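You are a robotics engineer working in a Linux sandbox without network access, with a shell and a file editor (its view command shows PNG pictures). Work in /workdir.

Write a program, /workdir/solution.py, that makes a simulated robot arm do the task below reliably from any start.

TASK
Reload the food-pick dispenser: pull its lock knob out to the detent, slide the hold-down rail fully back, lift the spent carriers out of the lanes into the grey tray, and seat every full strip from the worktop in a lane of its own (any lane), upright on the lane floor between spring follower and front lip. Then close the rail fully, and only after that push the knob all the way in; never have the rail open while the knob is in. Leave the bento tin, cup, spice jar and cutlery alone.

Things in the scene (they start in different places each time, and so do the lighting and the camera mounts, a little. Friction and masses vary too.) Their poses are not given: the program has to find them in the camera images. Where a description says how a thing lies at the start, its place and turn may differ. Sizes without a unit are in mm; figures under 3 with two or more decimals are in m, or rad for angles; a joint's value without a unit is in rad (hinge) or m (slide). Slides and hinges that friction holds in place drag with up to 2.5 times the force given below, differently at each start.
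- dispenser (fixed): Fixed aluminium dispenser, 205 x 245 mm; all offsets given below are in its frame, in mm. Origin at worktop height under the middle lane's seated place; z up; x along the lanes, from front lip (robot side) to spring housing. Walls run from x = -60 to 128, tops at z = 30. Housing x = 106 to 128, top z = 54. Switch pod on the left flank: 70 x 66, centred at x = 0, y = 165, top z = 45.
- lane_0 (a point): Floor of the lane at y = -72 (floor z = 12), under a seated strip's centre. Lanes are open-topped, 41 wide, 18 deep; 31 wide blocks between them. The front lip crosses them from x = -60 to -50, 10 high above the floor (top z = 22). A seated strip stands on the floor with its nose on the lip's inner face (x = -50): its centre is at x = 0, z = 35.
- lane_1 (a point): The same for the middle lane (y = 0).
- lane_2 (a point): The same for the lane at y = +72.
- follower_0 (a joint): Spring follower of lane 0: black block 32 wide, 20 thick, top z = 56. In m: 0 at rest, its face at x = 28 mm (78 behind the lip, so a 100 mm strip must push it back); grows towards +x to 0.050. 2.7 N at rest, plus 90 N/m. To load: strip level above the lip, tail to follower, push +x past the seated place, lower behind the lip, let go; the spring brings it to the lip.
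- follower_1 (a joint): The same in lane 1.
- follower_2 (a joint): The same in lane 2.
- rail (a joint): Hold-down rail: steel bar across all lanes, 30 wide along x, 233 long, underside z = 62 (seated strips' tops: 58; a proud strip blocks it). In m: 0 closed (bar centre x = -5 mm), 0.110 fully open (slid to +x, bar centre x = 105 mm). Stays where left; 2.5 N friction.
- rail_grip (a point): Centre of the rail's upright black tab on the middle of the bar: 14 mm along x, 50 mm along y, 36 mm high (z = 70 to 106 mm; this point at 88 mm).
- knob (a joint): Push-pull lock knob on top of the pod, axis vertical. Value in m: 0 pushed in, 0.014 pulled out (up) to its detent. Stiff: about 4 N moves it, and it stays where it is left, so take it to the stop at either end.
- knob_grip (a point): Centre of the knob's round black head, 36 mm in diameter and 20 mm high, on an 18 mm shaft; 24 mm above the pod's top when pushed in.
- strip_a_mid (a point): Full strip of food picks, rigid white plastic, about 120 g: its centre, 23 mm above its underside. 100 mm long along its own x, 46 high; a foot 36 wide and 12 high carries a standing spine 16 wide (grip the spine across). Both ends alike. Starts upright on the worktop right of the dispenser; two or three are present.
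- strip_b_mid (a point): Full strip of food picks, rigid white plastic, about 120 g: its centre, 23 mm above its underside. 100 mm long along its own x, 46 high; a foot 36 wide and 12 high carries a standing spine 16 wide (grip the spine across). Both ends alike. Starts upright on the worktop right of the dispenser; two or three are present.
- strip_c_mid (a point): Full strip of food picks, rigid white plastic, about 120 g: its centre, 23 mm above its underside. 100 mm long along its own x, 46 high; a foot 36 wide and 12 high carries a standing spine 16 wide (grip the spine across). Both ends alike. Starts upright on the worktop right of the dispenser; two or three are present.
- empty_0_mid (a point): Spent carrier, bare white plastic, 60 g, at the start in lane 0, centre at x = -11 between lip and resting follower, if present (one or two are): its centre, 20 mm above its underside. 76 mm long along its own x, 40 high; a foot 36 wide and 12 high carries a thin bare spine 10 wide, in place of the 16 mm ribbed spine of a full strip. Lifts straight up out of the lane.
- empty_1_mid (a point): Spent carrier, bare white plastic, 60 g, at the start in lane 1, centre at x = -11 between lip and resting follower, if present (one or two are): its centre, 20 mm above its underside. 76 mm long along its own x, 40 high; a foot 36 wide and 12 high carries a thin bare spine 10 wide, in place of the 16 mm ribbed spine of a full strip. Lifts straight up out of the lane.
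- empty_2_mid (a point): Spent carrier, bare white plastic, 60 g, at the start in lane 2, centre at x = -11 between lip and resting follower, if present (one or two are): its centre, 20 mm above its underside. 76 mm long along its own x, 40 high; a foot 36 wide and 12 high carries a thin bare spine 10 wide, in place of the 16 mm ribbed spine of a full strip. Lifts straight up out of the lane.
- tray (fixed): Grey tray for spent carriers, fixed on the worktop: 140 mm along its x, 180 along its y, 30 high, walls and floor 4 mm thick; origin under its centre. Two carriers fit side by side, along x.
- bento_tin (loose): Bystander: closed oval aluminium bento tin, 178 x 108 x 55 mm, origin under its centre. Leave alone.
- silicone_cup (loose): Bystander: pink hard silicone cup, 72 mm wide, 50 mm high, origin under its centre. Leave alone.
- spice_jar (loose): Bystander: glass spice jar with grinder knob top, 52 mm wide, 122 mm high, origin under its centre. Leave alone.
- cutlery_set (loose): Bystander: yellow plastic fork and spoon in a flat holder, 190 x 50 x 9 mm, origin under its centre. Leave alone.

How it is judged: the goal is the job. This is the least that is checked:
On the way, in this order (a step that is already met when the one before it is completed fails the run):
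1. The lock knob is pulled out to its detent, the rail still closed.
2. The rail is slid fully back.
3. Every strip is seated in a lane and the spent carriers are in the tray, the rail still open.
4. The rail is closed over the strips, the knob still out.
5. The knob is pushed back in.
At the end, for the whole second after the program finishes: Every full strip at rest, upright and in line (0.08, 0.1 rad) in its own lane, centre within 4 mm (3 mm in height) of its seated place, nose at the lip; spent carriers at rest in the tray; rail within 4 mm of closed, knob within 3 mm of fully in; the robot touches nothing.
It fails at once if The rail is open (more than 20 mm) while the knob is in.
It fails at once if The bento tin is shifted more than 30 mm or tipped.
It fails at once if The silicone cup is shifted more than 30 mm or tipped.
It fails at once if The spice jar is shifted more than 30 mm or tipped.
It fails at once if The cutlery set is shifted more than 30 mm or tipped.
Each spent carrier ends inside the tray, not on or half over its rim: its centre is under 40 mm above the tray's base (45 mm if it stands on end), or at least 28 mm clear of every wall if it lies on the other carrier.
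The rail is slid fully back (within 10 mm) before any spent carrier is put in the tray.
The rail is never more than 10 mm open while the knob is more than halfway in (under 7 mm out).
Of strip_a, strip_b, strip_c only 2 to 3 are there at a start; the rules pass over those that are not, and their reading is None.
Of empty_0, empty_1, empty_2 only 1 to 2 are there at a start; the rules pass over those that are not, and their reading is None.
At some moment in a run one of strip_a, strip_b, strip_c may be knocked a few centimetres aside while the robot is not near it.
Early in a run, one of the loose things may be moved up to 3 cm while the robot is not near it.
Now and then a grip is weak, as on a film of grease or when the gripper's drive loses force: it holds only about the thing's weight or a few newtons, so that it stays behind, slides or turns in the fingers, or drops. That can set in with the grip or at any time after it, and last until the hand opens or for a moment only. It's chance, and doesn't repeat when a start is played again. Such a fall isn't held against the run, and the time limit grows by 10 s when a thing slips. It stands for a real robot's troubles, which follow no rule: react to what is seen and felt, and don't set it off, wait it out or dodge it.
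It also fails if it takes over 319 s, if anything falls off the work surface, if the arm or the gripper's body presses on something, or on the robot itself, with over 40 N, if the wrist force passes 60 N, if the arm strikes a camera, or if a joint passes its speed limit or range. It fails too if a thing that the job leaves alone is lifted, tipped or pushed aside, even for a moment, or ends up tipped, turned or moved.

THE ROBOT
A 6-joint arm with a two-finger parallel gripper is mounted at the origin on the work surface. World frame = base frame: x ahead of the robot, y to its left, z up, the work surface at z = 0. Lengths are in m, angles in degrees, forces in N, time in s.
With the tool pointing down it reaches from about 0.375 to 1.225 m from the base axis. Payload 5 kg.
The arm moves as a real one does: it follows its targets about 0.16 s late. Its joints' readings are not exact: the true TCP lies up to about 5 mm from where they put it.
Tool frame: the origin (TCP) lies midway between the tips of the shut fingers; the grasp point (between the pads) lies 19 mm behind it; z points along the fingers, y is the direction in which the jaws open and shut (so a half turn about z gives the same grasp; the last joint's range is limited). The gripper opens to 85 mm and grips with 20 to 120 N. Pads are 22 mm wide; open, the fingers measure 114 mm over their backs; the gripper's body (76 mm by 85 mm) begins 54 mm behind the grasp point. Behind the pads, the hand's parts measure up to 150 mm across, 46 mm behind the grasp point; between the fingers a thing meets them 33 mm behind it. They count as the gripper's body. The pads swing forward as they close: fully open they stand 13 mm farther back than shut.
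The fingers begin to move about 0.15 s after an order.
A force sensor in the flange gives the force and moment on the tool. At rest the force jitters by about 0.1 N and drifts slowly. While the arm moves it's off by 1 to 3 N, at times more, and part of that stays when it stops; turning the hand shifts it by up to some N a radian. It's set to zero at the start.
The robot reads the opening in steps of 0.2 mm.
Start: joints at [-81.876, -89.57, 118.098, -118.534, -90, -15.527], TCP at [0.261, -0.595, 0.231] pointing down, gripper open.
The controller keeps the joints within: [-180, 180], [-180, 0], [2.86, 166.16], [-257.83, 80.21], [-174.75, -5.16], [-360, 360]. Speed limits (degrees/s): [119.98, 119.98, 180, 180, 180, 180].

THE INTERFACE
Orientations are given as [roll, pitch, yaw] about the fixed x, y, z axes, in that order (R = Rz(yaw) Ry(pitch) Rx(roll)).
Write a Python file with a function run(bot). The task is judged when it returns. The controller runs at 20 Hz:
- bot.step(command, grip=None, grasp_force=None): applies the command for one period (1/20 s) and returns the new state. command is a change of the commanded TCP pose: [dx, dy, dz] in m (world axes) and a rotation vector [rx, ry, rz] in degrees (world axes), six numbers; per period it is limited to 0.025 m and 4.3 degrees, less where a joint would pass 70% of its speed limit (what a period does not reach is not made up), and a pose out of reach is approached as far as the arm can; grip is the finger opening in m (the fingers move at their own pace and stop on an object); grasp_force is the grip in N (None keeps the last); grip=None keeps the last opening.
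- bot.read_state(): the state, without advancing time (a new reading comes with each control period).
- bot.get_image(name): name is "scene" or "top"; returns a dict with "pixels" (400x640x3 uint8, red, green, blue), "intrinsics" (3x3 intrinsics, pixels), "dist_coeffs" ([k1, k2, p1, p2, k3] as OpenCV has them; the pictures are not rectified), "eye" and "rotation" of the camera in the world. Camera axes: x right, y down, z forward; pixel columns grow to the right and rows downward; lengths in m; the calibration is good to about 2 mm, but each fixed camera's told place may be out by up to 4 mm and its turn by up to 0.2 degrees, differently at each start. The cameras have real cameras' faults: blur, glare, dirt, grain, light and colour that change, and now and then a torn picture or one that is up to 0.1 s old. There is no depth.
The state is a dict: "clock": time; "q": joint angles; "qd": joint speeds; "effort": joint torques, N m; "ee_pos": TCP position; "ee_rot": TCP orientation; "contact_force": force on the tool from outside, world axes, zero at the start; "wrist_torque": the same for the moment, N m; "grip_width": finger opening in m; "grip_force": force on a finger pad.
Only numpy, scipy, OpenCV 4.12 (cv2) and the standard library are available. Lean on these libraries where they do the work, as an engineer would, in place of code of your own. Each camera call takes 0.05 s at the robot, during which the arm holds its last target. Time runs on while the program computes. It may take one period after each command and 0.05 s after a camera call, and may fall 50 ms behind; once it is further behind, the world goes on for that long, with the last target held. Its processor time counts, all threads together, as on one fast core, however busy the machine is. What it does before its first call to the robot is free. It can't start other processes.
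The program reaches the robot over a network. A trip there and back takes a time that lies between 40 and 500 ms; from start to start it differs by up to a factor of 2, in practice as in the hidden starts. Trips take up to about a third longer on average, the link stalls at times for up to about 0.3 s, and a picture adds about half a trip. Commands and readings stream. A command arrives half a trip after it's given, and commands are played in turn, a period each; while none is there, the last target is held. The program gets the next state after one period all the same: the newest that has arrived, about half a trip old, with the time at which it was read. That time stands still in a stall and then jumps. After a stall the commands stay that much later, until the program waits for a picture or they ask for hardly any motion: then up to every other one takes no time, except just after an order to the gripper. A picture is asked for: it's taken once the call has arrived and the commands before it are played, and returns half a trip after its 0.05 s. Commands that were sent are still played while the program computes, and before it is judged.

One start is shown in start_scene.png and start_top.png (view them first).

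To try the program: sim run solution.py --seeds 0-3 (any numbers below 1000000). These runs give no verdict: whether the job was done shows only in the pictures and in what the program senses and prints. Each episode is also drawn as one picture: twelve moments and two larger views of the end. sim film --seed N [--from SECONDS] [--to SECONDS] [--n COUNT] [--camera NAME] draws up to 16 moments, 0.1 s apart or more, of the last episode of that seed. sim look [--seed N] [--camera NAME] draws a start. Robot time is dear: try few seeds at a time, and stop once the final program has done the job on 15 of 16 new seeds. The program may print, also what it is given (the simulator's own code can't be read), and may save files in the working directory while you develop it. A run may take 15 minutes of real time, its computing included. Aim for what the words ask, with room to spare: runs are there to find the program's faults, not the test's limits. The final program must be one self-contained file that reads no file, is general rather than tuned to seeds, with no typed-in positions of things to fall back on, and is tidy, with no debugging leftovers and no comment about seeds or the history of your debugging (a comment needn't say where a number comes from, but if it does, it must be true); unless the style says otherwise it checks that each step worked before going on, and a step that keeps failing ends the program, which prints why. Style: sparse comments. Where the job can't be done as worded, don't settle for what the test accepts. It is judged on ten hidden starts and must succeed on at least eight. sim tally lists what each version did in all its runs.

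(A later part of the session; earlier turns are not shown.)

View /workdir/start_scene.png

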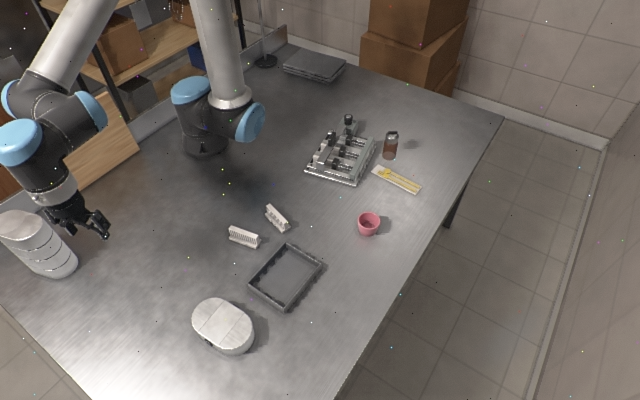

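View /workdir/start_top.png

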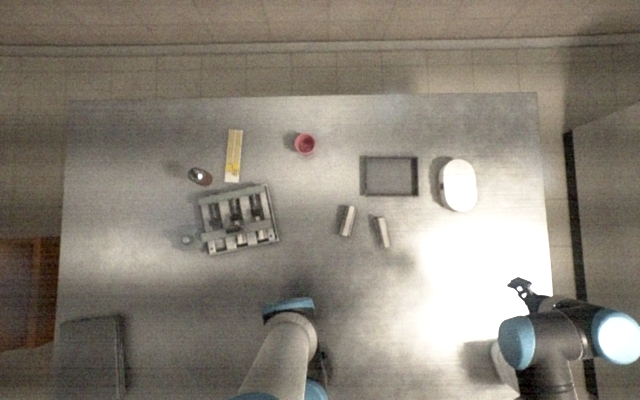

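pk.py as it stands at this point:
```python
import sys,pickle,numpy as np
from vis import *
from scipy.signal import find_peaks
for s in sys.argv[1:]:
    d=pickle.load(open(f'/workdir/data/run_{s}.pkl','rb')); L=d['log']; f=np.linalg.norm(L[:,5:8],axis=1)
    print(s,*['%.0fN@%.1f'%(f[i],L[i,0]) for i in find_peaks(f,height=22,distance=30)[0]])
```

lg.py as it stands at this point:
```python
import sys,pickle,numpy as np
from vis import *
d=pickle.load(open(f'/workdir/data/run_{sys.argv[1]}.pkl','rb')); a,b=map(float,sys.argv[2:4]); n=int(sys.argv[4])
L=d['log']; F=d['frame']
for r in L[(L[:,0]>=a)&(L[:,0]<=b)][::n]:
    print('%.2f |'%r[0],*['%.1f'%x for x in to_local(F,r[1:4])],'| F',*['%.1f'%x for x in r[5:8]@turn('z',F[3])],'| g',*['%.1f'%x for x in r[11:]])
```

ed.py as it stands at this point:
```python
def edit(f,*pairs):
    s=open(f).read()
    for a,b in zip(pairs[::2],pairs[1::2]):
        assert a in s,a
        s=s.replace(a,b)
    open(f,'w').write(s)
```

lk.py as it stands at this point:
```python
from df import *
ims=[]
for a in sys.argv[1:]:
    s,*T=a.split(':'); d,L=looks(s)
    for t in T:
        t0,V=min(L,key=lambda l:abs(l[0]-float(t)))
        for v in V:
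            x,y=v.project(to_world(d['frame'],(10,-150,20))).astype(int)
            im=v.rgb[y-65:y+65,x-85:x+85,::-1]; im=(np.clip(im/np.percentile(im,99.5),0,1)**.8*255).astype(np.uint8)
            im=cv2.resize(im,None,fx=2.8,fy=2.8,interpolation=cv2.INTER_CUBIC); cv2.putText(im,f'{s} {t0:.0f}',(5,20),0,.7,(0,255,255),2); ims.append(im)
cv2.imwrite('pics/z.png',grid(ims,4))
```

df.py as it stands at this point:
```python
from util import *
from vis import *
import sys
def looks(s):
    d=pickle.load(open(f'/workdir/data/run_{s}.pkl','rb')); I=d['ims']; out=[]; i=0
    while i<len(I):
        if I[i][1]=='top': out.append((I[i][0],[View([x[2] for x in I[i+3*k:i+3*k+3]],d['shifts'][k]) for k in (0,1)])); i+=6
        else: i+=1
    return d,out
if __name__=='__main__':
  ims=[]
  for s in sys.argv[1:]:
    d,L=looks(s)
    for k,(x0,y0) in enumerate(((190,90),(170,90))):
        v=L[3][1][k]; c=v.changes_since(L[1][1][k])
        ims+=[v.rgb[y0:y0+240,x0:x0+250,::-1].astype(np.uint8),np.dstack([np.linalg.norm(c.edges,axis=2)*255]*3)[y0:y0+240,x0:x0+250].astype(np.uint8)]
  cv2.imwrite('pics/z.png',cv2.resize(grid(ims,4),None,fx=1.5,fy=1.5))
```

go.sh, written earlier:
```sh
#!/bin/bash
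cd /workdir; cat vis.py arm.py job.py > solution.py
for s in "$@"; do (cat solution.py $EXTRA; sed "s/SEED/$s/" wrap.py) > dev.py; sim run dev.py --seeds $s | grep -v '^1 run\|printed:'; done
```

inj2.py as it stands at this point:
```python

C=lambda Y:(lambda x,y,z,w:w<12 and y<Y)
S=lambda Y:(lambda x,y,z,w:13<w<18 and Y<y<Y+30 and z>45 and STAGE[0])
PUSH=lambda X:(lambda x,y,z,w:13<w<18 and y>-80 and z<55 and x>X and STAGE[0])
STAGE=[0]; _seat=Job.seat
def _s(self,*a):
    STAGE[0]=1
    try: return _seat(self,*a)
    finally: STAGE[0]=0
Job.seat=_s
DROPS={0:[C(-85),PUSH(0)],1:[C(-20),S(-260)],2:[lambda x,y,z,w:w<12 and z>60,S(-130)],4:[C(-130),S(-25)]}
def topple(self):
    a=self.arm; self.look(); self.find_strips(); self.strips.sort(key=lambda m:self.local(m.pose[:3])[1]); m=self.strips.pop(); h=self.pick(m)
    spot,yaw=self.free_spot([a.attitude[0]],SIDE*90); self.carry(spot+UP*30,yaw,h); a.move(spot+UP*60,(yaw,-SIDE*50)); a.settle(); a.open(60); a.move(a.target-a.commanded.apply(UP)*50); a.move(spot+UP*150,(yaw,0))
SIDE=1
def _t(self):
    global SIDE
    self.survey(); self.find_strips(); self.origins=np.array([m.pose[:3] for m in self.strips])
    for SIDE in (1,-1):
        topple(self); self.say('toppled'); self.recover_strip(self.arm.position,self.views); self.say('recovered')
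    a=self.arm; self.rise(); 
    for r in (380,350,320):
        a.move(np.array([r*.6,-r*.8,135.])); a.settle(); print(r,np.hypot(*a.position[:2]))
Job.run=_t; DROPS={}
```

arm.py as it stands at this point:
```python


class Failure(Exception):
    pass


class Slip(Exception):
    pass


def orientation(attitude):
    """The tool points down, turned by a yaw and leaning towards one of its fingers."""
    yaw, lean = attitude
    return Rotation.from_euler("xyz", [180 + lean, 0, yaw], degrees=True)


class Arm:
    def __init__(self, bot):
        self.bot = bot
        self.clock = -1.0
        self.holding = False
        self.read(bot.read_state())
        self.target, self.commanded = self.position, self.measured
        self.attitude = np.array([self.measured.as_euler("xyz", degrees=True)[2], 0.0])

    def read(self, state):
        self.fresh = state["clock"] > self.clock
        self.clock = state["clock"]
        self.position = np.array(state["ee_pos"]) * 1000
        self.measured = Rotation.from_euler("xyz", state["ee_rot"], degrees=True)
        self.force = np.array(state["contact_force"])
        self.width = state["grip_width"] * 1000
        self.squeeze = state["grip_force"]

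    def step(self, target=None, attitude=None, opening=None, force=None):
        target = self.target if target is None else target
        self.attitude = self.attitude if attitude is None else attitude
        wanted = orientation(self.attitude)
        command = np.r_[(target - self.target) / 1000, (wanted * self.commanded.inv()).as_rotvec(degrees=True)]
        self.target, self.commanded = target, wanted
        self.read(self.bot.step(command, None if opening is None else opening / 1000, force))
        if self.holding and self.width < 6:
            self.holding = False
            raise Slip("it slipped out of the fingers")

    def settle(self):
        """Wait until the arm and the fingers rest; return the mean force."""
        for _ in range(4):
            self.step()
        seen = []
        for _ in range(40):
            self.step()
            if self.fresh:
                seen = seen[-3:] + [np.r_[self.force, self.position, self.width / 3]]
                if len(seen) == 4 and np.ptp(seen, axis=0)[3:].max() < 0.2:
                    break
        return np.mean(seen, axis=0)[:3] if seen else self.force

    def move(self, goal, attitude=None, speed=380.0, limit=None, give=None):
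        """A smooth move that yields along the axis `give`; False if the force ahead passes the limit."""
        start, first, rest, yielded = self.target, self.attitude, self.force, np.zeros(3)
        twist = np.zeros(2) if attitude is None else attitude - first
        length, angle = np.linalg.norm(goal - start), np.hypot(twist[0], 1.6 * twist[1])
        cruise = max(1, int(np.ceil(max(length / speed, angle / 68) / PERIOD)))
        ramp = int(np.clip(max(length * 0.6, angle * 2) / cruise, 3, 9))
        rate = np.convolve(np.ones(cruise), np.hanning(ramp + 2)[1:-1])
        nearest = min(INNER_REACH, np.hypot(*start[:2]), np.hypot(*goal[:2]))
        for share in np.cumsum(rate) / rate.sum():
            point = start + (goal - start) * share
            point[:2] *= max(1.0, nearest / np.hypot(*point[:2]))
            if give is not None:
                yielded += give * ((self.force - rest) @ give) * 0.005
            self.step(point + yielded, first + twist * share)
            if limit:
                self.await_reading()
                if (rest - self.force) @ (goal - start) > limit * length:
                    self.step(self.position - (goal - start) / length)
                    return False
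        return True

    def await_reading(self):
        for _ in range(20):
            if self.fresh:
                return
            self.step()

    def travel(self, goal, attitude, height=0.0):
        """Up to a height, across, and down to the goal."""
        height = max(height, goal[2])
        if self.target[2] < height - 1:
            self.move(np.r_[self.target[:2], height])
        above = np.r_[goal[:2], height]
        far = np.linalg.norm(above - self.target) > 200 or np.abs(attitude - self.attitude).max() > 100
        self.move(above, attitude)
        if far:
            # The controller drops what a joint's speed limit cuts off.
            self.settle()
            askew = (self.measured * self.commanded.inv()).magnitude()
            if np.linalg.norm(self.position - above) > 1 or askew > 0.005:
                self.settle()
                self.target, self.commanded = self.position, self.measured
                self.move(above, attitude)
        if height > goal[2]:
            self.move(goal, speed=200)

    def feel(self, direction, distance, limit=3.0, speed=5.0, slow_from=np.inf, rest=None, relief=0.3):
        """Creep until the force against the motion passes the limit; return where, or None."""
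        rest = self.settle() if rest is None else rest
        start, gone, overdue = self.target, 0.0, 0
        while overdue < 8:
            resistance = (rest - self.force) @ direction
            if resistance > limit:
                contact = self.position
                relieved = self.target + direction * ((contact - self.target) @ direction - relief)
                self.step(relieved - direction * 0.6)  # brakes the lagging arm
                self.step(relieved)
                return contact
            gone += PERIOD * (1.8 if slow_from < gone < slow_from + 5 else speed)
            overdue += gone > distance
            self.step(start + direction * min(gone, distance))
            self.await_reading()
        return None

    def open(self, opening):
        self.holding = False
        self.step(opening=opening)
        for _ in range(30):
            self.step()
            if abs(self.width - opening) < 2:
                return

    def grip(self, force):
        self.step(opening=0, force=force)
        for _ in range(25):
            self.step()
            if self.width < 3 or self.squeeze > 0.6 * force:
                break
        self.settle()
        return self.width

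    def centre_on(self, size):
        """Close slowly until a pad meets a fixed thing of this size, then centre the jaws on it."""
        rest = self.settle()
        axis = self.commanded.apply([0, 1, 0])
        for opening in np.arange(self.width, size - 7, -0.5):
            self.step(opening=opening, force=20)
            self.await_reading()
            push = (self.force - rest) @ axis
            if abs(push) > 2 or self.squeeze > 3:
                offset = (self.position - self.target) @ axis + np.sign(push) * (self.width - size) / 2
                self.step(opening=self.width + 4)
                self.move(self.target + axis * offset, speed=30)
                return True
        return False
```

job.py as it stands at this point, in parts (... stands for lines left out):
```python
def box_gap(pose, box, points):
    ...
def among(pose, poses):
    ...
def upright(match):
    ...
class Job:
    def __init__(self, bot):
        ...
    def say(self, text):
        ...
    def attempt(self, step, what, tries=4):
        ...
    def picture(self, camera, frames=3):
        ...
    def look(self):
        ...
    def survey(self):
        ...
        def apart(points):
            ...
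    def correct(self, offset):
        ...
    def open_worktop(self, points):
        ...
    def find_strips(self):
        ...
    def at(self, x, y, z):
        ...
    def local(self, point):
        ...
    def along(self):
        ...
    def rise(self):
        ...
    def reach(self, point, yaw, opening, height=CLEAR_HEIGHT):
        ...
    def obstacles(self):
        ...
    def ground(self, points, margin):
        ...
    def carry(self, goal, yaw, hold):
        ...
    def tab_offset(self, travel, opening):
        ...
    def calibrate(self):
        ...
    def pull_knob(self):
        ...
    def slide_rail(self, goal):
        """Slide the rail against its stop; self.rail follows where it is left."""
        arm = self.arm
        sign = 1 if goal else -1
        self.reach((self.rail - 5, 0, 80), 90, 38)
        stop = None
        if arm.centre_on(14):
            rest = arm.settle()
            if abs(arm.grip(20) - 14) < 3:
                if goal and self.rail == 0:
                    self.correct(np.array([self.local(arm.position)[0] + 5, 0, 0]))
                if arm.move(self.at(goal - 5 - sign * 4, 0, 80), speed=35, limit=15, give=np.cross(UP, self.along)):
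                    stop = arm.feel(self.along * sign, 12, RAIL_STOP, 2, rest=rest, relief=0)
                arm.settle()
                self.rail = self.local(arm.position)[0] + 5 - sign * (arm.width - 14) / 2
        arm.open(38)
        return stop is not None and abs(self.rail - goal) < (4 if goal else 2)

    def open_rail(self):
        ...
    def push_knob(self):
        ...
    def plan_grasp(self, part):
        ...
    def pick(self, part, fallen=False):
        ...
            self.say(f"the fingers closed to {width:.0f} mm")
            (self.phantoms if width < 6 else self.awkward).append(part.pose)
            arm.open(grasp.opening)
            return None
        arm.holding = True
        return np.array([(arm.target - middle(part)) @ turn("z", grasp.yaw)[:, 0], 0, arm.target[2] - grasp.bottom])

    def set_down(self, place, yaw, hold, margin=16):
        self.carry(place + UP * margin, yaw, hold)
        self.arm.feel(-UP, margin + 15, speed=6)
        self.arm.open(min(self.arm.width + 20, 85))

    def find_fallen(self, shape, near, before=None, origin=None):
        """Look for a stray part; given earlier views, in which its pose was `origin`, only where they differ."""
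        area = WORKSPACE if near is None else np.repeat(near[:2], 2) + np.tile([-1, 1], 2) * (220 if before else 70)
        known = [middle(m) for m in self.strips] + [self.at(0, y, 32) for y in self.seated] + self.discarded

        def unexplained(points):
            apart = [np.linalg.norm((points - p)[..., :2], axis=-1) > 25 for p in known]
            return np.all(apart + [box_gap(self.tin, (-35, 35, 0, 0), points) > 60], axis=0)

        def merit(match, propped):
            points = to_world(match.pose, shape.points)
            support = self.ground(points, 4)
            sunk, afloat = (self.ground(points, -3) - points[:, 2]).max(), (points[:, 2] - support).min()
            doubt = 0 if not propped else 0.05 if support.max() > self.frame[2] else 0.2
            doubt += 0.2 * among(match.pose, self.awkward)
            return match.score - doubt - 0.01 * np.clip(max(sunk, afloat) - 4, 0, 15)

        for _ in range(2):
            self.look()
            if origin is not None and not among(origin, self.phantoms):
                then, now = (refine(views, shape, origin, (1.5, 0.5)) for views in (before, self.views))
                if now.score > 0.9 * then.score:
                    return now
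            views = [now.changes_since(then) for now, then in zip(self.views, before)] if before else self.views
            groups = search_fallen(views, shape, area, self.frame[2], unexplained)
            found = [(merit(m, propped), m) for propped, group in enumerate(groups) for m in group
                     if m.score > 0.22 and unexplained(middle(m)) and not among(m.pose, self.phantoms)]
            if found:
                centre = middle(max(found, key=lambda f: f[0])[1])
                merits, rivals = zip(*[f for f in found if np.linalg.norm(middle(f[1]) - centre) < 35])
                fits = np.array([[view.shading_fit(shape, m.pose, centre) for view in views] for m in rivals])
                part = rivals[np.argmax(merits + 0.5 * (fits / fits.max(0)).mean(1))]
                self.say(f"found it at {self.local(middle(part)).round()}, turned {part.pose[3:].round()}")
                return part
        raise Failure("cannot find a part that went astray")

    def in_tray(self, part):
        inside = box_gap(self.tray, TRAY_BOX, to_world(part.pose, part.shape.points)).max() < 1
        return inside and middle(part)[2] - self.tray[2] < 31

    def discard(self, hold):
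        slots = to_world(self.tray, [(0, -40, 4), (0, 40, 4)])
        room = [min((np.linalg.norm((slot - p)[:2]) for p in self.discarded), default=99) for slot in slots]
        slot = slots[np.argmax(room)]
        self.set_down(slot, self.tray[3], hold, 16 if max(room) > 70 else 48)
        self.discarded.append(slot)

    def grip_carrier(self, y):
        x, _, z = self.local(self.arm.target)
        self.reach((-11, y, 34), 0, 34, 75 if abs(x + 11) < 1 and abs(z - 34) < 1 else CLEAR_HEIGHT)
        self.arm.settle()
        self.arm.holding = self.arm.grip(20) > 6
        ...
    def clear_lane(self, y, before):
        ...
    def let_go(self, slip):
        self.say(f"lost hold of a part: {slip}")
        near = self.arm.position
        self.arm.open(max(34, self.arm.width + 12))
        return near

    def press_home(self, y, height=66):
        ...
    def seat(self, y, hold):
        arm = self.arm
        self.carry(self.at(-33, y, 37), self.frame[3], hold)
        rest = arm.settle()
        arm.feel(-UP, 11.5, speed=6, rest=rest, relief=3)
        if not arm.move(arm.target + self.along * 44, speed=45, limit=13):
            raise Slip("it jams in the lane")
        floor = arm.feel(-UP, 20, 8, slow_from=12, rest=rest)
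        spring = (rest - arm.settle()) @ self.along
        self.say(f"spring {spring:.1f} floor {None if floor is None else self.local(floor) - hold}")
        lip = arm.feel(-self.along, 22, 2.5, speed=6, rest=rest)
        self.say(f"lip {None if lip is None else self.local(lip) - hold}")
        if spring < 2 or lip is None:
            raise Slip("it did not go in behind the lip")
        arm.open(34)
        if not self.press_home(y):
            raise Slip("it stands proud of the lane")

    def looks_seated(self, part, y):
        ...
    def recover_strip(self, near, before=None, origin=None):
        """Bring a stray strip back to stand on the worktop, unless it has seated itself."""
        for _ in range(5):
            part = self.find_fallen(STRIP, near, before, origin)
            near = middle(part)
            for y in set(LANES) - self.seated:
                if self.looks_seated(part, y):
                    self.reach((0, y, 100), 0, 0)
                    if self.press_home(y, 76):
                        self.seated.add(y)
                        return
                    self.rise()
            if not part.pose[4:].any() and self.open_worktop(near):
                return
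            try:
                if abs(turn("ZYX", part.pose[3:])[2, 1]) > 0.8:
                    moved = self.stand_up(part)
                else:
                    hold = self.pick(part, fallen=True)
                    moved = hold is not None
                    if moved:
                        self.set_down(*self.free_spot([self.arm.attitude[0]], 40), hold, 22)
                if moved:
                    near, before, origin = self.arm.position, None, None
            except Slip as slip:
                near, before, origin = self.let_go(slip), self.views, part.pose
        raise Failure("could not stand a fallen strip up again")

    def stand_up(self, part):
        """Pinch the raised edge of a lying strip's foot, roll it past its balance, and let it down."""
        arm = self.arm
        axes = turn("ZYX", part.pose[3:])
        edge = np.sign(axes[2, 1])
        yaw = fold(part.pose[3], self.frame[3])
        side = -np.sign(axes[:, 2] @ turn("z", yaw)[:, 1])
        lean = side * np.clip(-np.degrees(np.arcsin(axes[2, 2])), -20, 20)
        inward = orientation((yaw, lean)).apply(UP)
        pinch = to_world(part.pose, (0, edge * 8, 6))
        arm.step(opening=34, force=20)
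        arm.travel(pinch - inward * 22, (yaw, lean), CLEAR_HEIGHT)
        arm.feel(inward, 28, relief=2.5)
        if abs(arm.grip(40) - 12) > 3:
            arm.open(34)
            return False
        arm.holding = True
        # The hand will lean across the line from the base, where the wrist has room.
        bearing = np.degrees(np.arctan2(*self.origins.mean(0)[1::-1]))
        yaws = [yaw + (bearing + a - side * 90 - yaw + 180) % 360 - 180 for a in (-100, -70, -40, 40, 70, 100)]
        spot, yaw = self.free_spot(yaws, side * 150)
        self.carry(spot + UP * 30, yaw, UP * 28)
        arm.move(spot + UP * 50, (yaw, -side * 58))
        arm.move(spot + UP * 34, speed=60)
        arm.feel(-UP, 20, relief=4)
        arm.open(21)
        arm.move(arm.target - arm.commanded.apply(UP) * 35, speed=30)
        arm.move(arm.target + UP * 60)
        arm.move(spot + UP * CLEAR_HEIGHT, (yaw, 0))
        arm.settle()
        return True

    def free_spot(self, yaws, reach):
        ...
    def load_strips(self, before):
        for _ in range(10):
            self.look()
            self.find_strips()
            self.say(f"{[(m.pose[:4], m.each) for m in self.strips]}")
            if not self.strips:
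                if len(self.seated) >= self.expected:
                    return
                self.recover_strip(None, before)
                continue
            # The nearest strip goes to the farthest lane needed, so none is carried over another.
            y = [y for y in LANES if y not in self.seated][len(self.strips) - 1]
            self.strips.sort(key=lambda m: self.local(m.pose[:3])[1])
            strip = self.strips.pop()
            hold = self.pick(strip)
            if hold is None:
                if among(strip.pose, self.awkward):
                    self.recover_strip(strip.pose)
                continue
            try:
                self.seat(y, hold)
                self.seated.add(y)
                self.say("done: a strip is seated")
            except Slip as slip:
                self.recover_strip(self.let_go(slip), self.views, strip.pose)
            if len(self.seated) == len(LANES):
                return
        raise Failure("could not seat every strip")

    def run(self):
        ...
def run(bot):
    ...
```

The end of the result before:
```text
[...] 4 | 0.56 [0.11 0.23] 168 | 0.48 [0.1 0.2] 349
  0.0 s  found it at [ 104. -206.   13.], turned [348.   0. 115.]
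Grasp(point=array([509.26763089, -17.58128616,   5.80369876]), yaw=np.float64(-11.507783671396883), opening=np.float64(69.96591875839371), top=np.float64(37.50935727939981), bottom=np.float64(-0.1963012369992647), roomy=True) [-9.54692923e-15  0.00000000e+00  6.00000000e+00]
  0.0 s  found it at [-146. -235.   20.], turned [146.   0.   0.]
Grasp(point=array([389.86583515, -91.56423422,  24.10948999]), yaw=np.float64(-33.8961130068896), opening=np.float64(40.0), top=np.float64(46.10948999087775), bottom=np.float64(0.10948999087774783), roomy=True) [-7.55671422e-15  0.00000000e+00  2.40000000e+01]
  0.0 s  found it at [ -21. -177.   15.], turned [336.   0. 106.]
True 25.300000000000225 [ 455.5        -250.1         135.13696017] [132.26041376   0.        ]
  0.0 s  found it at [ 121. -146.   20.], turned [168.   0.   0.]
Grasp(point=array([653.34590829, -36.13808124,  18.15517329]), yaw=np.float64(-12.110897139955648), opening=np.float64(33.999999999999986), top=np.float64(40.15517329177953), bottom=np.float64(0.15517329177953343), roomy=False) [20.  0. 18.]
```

```bash
cd /workdir; sed -i 's/a.move(spot+UP\*60,(yaw,-SIDE\*50))/a.move(spot+UP*62,(yaw,-SIDE*62))/' inj2.py; EXTRA=inj2.py ./go.sh 21; python3 pk.py 21
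```

```text
seed 21: ran (79.58 s, 8.45 s of it while the program computed)
  peaks (forces smoothed over 0.04 s; joint_speed as a share of its limit): {'wrist_N': 13.1, 'joint_speed': 0.68}
     19.0 s  toppled
     21.1 s  found it at [  71. -479.   15.], turned [250.   0. 106.]
     50.6 s  found it at [  68. -462.   20.], turned [142.   0.   0.]
     50.6 s  recovered
     68.8 s  toppled
     70.9 s  found it at [  71. -434.   20.], turned [143.   0.   0.]
     70.9 s  recovered
    380 380.0016389349423
    350 350.0147865946582
    320 320.01546430145993
seed 21 drawn, picture: /workdir/pics/film_36_21.png
21
```

```bash
cd /workdir; cat >> inj.py <<'E'
DROPS={0:[C(-85),PUSH(0)],2:[S(-130)],4:[C(-30),S(-25)],12:[lambda x,y,z,w:w<12 and y<-230,lambda x,y,z,w:13<w<18 and y>-80 and z<58 and STAGE[0]]}
E
EXTRA=inj.py ./go.sh 0 2 4 12 | cut -c1-170; python3 pk.py 0 2 4 12
```

```text
seed 0: ran (210.83 s, 6.37 s of it while the program computed)
  peaks (forces smoothed over 0.04 s; joint_speed as a share of its limit): {'wrist_N': 27.56, 'joint_speed': 0.6}
     28.8 s  done: pull the knob out
     46.9 s  done: open the rail
       INJECT 61.7083 [-11.   -91.67  96.  ]
     62.5 s  lost hold of a part: it slipped out of the fingers
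     66.2 s  found it at [  -5. -214.   13.], turned [328.   0. 115.]
     89.6 s  done: a spent carrier is in the tray
     99.1 s  [(array([ 498.5 , -212.9 ,    0.16,   38.22]), array([0.56, 0.54])), (array([ 373.  , -315.5 ,    0.16,   34.28]), array([0.59, 0.46]))]
       INJECT 115.8917 [ 2.2  0.  49.5]
    116.8 s  lost hold of a part: it slipped out of the fingers
    121.5 s  found it at [-149.  -11.   20.], turned [175.   0.   0.]
    121.5 s  [(array([ 373.1 , -315.5 ,    0.16,   34.28]), array([0.58, 0.43])), (array([300.6 , 217.8 ,   0.16,  -3.52]), array([0.5 , 0.34]))]
    144.3 s  spring 4.0 floor [10.66  0.01 12.13]
    145.4 s  lip [ 6.63  0.01 12.41]
    149.9 s  done: a strip is seated
    153.8 s  [(array([ 373.  , -315.5 ,    0.16,   34.28]), array([0.58, 0.46]))]
    174.0 s  spring 4.9 floor [ 10.57 -71.98  12.29]
    176.1 s  lip [  0.75 -71.99  12.6 ]
    180.7 s  done: a strip is seated
    184.4 s  []
    201.3 s  done: close the rail
    209.4 s  done: push the knob in
seed 0 drawn, picture: /workdir/pics/film_37_0.png
seed 2: stopped at 121.81 s: the force at the wrist passed 60 N (121.81 s, 4.25 s of it while the program computed)
  peaks (forces smoothed over 0.04 s; joint_speed as a share of its limit): {'wrist_N': 60.81, 'joint_speed': 0.49}
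     29.7 s  done: pull the knob out
     47.8 s  done: open the rail
     70.1 s  done: a spent carrier is in the tray
     79.8 s  [(array([ 487.  , -306.4 ,    0.14,   32.86]), array([0.66, 0.57])), (array([ 365.9 , -340.5 ,    0.14,    7.6 ]), array([0.64, 0.5 ]))]
       INJECT 92.3833 [ -33.   -126.37   72.  ]
     93.2 s  lost hold of a part: it slipped out of the fingers
     97.6 s  found it at [-31. -68.  42.], turned [353.   1. 126.]
seed 2 drawn, picture: /workdir/pics/film_38_2.png
seed 4: stopped at 105.09 s: the force at the wrist passed 60 N (105.09 s, 3.75 s of it while the program computed)
  peaks (forces smoothed over 0.04 s; joint_speed as a share of its limit): {'wrist_N': 62.28, 'joint_speed': 0.59}
     29.1 s  done: pull the knob out
     46.9 s  done: open the rail
       INJECT 64.675 [-11.   -37.38  96.  ]
     65.4 s  lost hold of a part: it slipped out of the fingers
     68.9 s  found it at [-11. -92.  37.], turned [-1.  0. 83.]
     89.7 s  done: a spent carrier is in the tray
     93.0 s  [(array([ 403.6 , -209.  ,    0.13,   35.54]), array([0.63, 0.48])), (array([ 529.  , -254.  ,    0.13,   78.69]), array([0.58, 0.39]))]
       INJECT 104.35 [-33.   -24.32  72.  ]
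seed 4 drawn, picture: /workdir/pics/film_39_4.png
seed 12: ran (266.17 s, 8.01 s of it while the program computed)
  peaks (forces smoothed over 0.04 s; joint_speed as a share of its limit): {'wrist_N': 32.08, 'joint_speed': 0.55}
     30.3 s  done: pull the knob out
     48.6 s  done: open the rail
       INJECT 61.9667 [ 115.85 -239.19   96.  ]
     62.7 s  lost hold of a part: it slipped out of the fingers
     66.6 s  found it at [ 154. -250.   20.], turned [-1.  0.  0.]
     92.1 s  done: a spent carrier is in the tray
    106.1 s  done: a spent carrier is in the tray
    116.0 s  [(array([ 574.5 , -160.9 ,    0.15,  -39.55]), array([0.52, 0.6 ])), (array([ 477.1 , -336.6 ,    0.15,  -16.28]), array([0.33, 0.6 ]))]
       INJECT 131.0417 [-33.  -0.  58.]
    134.5 s  spring 5.4 floor [10.6   0.02 31.12]
    138.6 s  lip None
    138.6 s  lost hold of a part: it did not go in behind the lip
    143.0 s  found it at [-102.   -5.   33.], turned [ -6. -12.   3.]
    171.9 s  found it at [  55. -324.   20.], turned [174.   0.   0.]
    171.9 s  [(array([457.5 , -84.1 ,   0.15,  -6.46]), array([0.6 , 0.54])), (array([ 477.1 , -337.  ,    0.15,  -16.28]), array([0.33, 0.59]))]
    196.2 s  spring 4.0 floor [10.58 -0.01 12.23]
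    198.1 s  lip [ 2.02  0.   12.5 ]
    202.9 s  done: a strip is seated
    206.9 s  [(array([ 477.1 , -337.  ,    0.15,  -16.28]), array([0.33, 0.59]))]
    228.5 s  spring 4.8 floor [ 10.52 -71.99  12.21]
    230.6 s  lip [  1.17 -71.99  12.45]
    235.2 s  done: a strip is seated
    239.0 s  []
    256.6 s  done: close the rail
    264.7 s  done: push the knob in
seed 12 drawn, picture: /workdir/pics/film_40_12.png
0 31N@15.0 32N@40.8 30N@46.5 23N@89.2 23N@150.0 23N@180.7 24N@200.6 27N@208.9
2 27N@15.4 26N@22.1 24N@29.3 27N@41.7 30N@69.8
4 22N@15.4 26N@28.6 22N@40.9
12 35N@16.2 25N@29.9 27N@42.4 24N@91.7 25N@105.8 23N@203.1 24N@235.3 29N@255.8 25N@264.3
```

```bash
cd /workdir; sim film --seed 2 --from 96 --to 121.8 --n 16; sim film --seed 4 --from 104.2 --to 105.1 --n 8; ls -la data/run_2.pkl data/run_4.pkl; python3 lg.py 2 120.5 122 3; python3 lg.py 4 104 106 2
```

View /workdir/pics/film_38_2.png

```text
picture: /workdir/pics/part_0_2.png
picture: /workdir/pics/part_1_4.png
-rw-r--r-- 1 agent agent 19458475 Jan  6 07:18 data/run_2.pkl
-rw-r--r-- 1 agent agent 19425659 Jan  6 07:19 data/run_4.pkl
120.54 | 128.9 -500.4 53.1 | F -1.7 0.2 -1.4 | g 0.0 11.6 36.1
120.69 | 128.9 -500.3 52.4 | F -1.8 -0.3 -1.8 | g 0.0 11.6 36.1
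120.84 | 128.9 -500.3 51.9 | F -2.6 0.8 -2.4 | g 0.0 11.6 36.0
120.99 | 128.9 -500.3 51.3 | F -1.4 0.3 -2.0 | g 0.0 11.6 36.0
121.14 | 128.9 -500.3 50.7 | F -2.0 0.3 -2.5 | g 0.0 11.6 35.9
121.29 | 129.0 -500.3 50.1 | F -1.6 0.0 -2.7 | g 0.0 11.6 35.9
121.44 | 129.0 -500.6 49.7 | F -2.7 -1.1 -2.9 | g 0.0 11.6 35.9
121.59 | 129.2 -500.8 47.6 | F -2.7 0.7 -2.4 | g 0.0 11.6 35.9
104.00 | -32.9 -164.9 70.1 | F 3.3 -1.0 -1.2 | g 0.0 15.5 29.2
104.10 | -32.9 -162.8 71.4 | F 3.3 -2.7 -1.1 | g 0.0 15.5 29.2
104.20 | -32.8 -153.7 71.8 | F 1.5 -3.0 -1.9 | g 0.0 15.5 29.3
104.30 | -32.6 -133.6 71.9 | F 2.9 -3.7 -0.9 | g 0.0 15.5 29.3
104.39 | -32.3 -106.8 72.0 | F 3.2 -2.4 0.4 | g 19.5 15.5 29.2
104.50 | -32.1 -70.4 71.9 | F 3.4 -1.4 -1.7 | g 19.5 15.5 29.2
104.60 | -32.2 -39.4 72.0 | F 4.0 -0.2 0.1 | g 19.5 16.0 7.5
104.70 | -32.6 -17.3 72.1 | F 3.1 0.3 -1.1 | g 19.5 19.5 0.4
104.80 | -32.8 -6.0 72.0 | F 3.0 1.0 0.3 | g 0.0 19.5 0.0
104.90 | -32.8 -1.8 70.3 | F 3.3 -0.8 0.4 | g 0.0 19.5 0.0
105.00 | -32.4 -0.3 65.9 | F -4.7 17.2 43.3 | g 0.0 12.7 33.3
```

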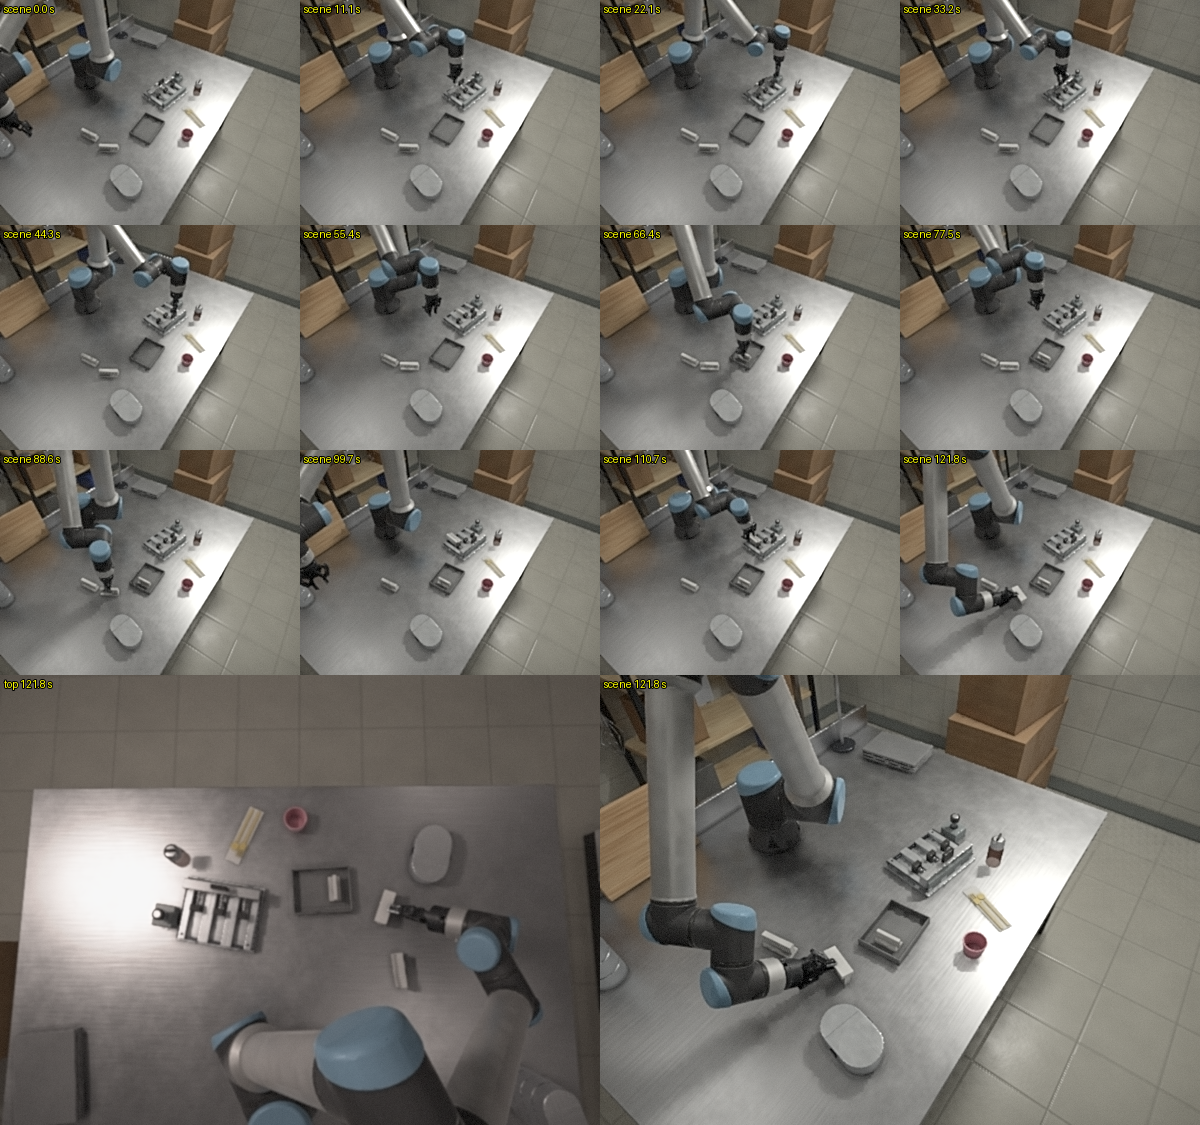

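```bash
cd /workdir; python3 - <<'E'
from ed import edit
def between(f,a,b):
    s=open(f).read(); i=s.index(a); return s[i:s.index(b,i)]
J='job.py'
edit('arm.py','''        if height > goal[2]:
''','''        if height > goal[2] + 0.5:
            if self.holding and not far:
                self.settle()  # never come down on a part that has just dropped
''')
edit(J,between(J,"        yaws = [yaw + (bearing","        arm.open(21)"),'''        for side in (side, -side):
            yaws = [yaw + (bearing + a - side * 90 - yaw + 180) % 360 - 180 for a in (-100, -70, -40, 40, 70, 100)]
            spot, heading = self.free_spot(yaws, side * 150)
            self.carry(spot + UP * 35, heading, UP * 30)
            arm.move(spot + UP * 62, (heading, -side * 58))
            contact = arm.feel(-UP, 48, speed=7, relief=4)
            if contact is None or contact[2] - spot[2] < 33:
                break
            # Touching this high, it is going over onto its spine.
            arm.move(spot + UP * 62)
            arm.move(spot + UP * 65, (heading, 0))
''',
"CLEAR_HEIGHT, (yaw, 0))\n        arm.settle()","CLEAR_HEIGHT, (heading, 0))\n        arm.settle()",
"self.at(-33, y, 37)","self.at(-33, y, 48)","arm.feel(-UP, 11.5, speed=6, rest=rest, relief=3)",
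'''touch = arm.feel(-UP, 22.5, speed=7, rest=rest, relief=3)
        if touch is not None and self.local(touch)[2] - hold[2] > 38:
            raise Slip("it does not enter the lane")''',
"self.along * 44","self.along * 46",
'''        self.say(f"spring {spring:.1f} floor {None if floor is None else self.local(floor) - hold}")
''','',
'''        self.say(f"lip {None if lip is None else self.local(lip) - hold}")
''','',
"if spring < 2 or lip is None","if floor is None or spring < 2 or lip is None",
"arm.feel(-self.along, 22,","arm.feel(-self.along, 24,",
'''            self.say(f"{[(m.pose[:4], m.each) for m in self.strips]}")
''','',
"        arm.open(38)\n","        arm.open(np.clip(arm.width + 6, 38, 85))\n",
between(J,"    def set_down","    def find_fallen"),'''    def set_down(self, place, yaw, hold, margin):
        self.carry(place + UP * margin, yaw, hold)
        if self.arm.feel(-UP, margin + 15, speed=6) is None:
            raise Slip("it never touched down")
        self.arm.open(min(self.arm.width + 18, 85))

''',
between(J,"    def in_tray","        self.discarded.append(slot)"),'''    def in_tray(self, part):
        inside = box_gap(self.tray, TRAY_BOX, to_world(part.pose, part.shape.points)).max() < 1
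        centre = middle(part)
        return inside and (centre[2] - self.tray[2] < 31 or box_gap(self.tray, TRAY_BOX, centre) < -38)

    def discard(self, hold):
        slots = to_world(self.tray, [(0, -40, 4), (0, 40, 4)] + [(x, y, 4) for x in (-18, 18) for y in (-44, 44)])
        room = [min([75] + [np.linalg.norm((slot - p)[:2]) for p in self.discarded]) for slot in slots]
        slot = slots[np.argmax(room)]
        self.set_down(slot, self.tray[3], hold, 20 if max(room) == 75 and hold[2] > 20 else 45)
''',
"self.arm.open(max(34, self.arm.width + 12))","self.arm.open(np.clip(self.arm.width + 12, 34, 85))",
"40), hold, 22)","40), hold, 26)")
E
cat >> inj.py <<'E'
DROPS={2:[S(-130)],4:[S(-25)],13:[lambda x,y,z,w:w<12 and y<-300,S(20)]}
E
EXTRA=inj.py ./go.sh 2 4 13 | cut -c1-170; python3 pk.py 2 4 13
```

```text
seed 2: stopped at 116.58 s: the force at the wrist passed 60 N (116.58 s, 3.95 s of it while the program computed)
  peaks (forces smoothed over 0.04 s; joint_speed as a share of its limit): {'wrist_N': 62.03, 'joint_speed': 0.49}
     29.7 s  done: pull the knob out
     47.8 s  done: open the rail
     72.4 s  done: a spent carrier is in the tray
       INJECT 94.7917 [ -33.   -126.37   72.  ]
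     95.6 s  lost hold of a part: it slipped out of the fingers
    100.0 s  found it at [-30. -67.  42.], turned [351.   3. 135.]
seed 2 drawn, picture: /workdir/pics/film_41_2.png
seed 4: ran (209.38 s, 6.82 s of it while the program computed)
  peaks (forces smoothed over 0.04 s; joint_speed as a share of its limit): {'wrist_N': 24.38, 'joint_speed': 0.55}
     28.8 s  done: pull the knob out
     46.5 s  done: open the rail
     71.6 s  done: a spent carrier is in the tray
       INJECT 86.325 [-33.   -24.32  72.  ]
     87.0 s  lost hold of a part: it slipped out of the fingers
     91.1 s  found it at [-27.  -2.  49.], turned [ 15.  14. -11.]
    118.0 s  found it at [ -67. -249.   20.], turned [13.  0.  0.]
    147.8 s  done: a strip is seated
    180.0 s  done: a strip is seated
    200.0 s  done: close the rail
    208.0 s  done: push the knob in
seed 4 drawn, picture: /workdir/pics/film_42_4.png
seed 13: ran (227.58 s, 5.67 s of it while the program computed)
  peaks (forces smoothed over 0.04 s; joint_speed as a share of its limit): {'wrist_N': 33.12, 'joint_speed': 0.52}
     29.0 s  done: pull the knob out
     47.6 s  done: open the rail
       INJECT 63.5417 [ 160.11 -303.59   96.  ]
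     64.3 s  lost hold of a part: it slipped out of the fingers
     83.7 s  the fingers closed to 0 mm
     87.9 s  found it at [ 199. -301.   20.], turned [29.  0.  0.]
     87.9 s  the carrier fell into the tray
    108.2 s  done: a spent carrier is in the tray
       INJECT 124.075 [-33.    33.58  72.  ]
    124.8 s  lost hold of a part: it slipped out of the fingers
    129.0 s  found it at [-22.  64.  59.], turned [ 6. 10.  7.]
    146.6 s  lost hold of a part: it slipped out of the fingers
    166.3 s  lost hold of a part: it slipped out of the fingers
    186.2 s  lost hold of a part: it slipped out of the fingers
    205.9 s  lost hold of a part: it slipped out of the fingers
    225.7 s  lost hold of a part: it slipped out of the fingers
    226.2 s  stopped: could not stand a fallen strip up again
seed 13 drawn, picture: /workdir/pics/film_43_13.png
2 27N@15.4 26N@22.2 25N@29.4 28N@41.6 29N@72.1 24N@115.5
4 26N@28.4 29N@199.2
13 25N@14.9 28N@28.7 28N@41.4 26N@145.9 37N@165.6 37N@185.5 36N@205.2 37N@224.9
```

```bash
cd /workdir; python3 lg.py 2 109 117 6; echo; python3 lg.py 13 137 147 8; python3 lk.py 2:100 13:129:150:170 4:91 13:87; cat > zz.py <<'E'
from df import *
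ims=[]
for s,t,p in ((2,100,(-30,-67,42)),(13,129,(-22,64,59)),(13,150,(-22,64,59)),(13,170,(-22,64,59))):
    d,L=looks(s); t0,V=min(L,key=lambda l:abs(l[0]-t))
    for v in V:
        x,y=v.project(to_world(d['frame'],p)).astype(int); im=v.rgb[y-30:y+30,x-30:x+30,::-1]; im=(np.clip(im/np.percentile(im,99.5),0,1)**.8*255).astype(np.uint8); ims.append(cv2.resize(im,None,fx=7,fy=7,interpolation=cv2.INTER_CUBIC))
cv2.imwrite('pics/z.png',grid(ims,4))
E
python3 zz.py
```

View /workdir/pics/z.png

```text
109.00 | -30.5 -65.9 75.0 | F -0.0 1.5 0.3 | g 74.9 74.9 0.0
109.30 | -30.5 -65.9 73.2 | F -0.2 1.3 -0.5 | g 74.9 74.9 0.0
109.60 | -30.5 -65.9 71.4 | F 0.1 1.0 -0.0 | g 74.9 74.9 0.0
109.90 | -30.5 -65.9 69.6 | F -0.3 1.4 0.3 | g 74.9 74.9 0.0
110.20 | -30.5 -65.9 67.8 | F -0.4 1.4 -0.3 | g 74.9 74.9 0.0
110.50 | -30.5 -65.9 66.0 | F -0.4 1.1 -0.2 | g 74.9 74.9 0.0
110.80 | -30.5 -65.9 64.2 | F -0.1 1.0 -0.6 | g 74.9 74.9 0.0
111.10 | -30.5 -65.9 62.4 | F 0.0 1.2 -0.1 | g 74.9 74.9 0.0
111.40 | -30.5 -65.9 60.6 | F -0.2 1.3 0.1 | g 74.9 74.9 0.0
111.70 | -30.5 -65.9 58.8 | F -0.0 1.5 -0.4 | g 74.9 74.9 0.0
112.00 | -30.5 -65.9 57.0 | F -0.3 0.8 0.3 | g 74.9 74.9 0.0
112.30 | -30.5 -65.9 55.2 | F -0.5 1.0 -0.3 | g 74.9 74.9 0.0
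112.60 | -30.5 -65.9 53.4 | F 0.1 1.2 -0.2 | g 74.9 74.9 0.0
112.90 | -30.5 -65.9 51.6 | F -0.5 1.0 0.3 | g 74.9 74.9 0.0
113.20 | -30.5 -65.9 49.8 | F -0.7 1.2 0.2 | g 74.9 74.9 0.0
113.50 | -30.5 -65.9 48.0 | F -0.4 1.5 -0.4 | g 74.9 74.9 0.0
113.80 | -30.5 -65.9 46.2 | F -0.3 1.4 0.1 | g 74.9 74.9 0.0
114.10 | -30.5 -65.9 44.4 | F -0.4 1.6 -0.1 | g 74.9 74.9 0.0
114.40 | -30.5 -65.9 42.6 | F -0.5 1.4 0.2 | g 74.9 74.9 0.0
114.70 | -30.5 -65.9 40.8 | F -0.4 1.1 -0.3 | g 74.9 74.9 0.0
115.00 | -30.5 -65.9 39.0 | F -0.4 1.1 0.2 | g 74.9 74.9 0.0
115.30 | -30.5 -65.9 37.3 | F -0.1 2.1 1.1 | g 74.9 74.9 0.5
115.60 | -29.7 -65.7 36.3 | F -6.3 -0.1 21.2 | g 74.9 74.9 10.7
115.90 | -30.4 -65.9 40.5 | F -0.6 1.1 -0.5 | g 74.9 74.9 0.0
116.20 | -30.5 -65.9 40.7 | F -0.8 0.6 -0.4 | g 0.0 74.9 0.0
116.50 | -29.2 -65.3 41.6 | F -6.0 13.0 45.2 | g 0.0 53.4 23.2

137.03 | -21.7 62.8 96.3 | F 1.2 -2.2 0.3 | g 43.0 43.1 0.0
137.43 | -21.7 62.8 93.9 | F 1.8 -1.9 0.4 | g 43.0 43.1 0.0
137.83 | -21.7 62.8 91.5 | F 2.1 -2.5 0.5 | g 43.0 43.1 0.0
138.23 | -21.7 62.8 89.1 | F 1.9 -2.1 0.2 | g 43.0 43.1 0.0
138.63 | -21.7 62.8 86.7 | F 1.9 -1.6 0.3 | g 43.0 43.1 0.0
139.03 | -21.7 62.8 84.3 | F 1.6 -2.0 0.2 | g 43.0 43.1 0.0
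139.43 | -21.7 62.8 81.9 | F 1.6 -2.1 -0.2 | g 43.0 43.1 0.0
139.83 | -21.7 62.8 79.5 | F 1.7 -1.9 -0.4 | g 43.0 43.1 0.0
140.23 | -21.7 62.8 77.1 | F 1.7 -1.7 -0.7 | g 43.0 43.1 0.0
140.63 | -21.7 62.8 74.7 | F 1.6 -2.3 -0.9 | g 43.0 43.1 0.0
141.03 | -21.7 62.8 72.3 | F 2.0 -2.0 -0.0 | g 43.0 43.1 0.0
141.43 | -21.7 62.8 69.9 | F 1.8 -1.9 0.2 | g 43.0 43.1 0.0
141.83 | -21.7 62.8 67.5 | F 1.7 -2.0 -0.4 | g 43.0 43.1 0.0
142.23 | -21.6 62.8 65.1 | F 1.5 -1.9 0.9 | g 43.0 43.1 0.3
142.63 | -21.6 62.8 66.7 | F 2.1 -2.2 -0.4 | g 43.0 43.1 0.0
143.03 | -21.6 62.8 68.5 | F 1.5 -1.7 -0.2 | g 43.1 43.1 0.0
143.43 | -21.7 62.8 68.6 | F 1.6 -2.0 -0.2 | g 39.1 41.6 0.0
143.83 | -21.7 62.8 68.6 | F 1.4 -1.9 0.0 | g 35.1 37.7 0.0
144.23 | -21.7 62.8 68.6 | F 1.6 -1.7 -0.1 | g 31.1 33.7 0.1
144.63 | -21.8 62.9 68.5 | F -1.9 1.1 3.3 | g 34.7 29.6 2.4
145.03 | -22.4 66.6 68.6 | F 1.7 -2.0 0.2 | g 34.7 34.8 0.0
145.43 | -23.1 70.1 68.6 | F 2.0 -1.9 0.5 | g 34.7 34.8 0.0
145.83 | -23.1 70.1 68.6 | F 2.1 -2.1 -0.1 | g 0.0 25.2 0.0
146.23 | -22.5 70.7 69.2 | F -1.1 7.4 13.8 | g 0.0 7.0 19.0
146.63 | -22.6 70.5 70.0 | F 0.4 2.7 5.8 | g 0.0 4.6 17.0
```

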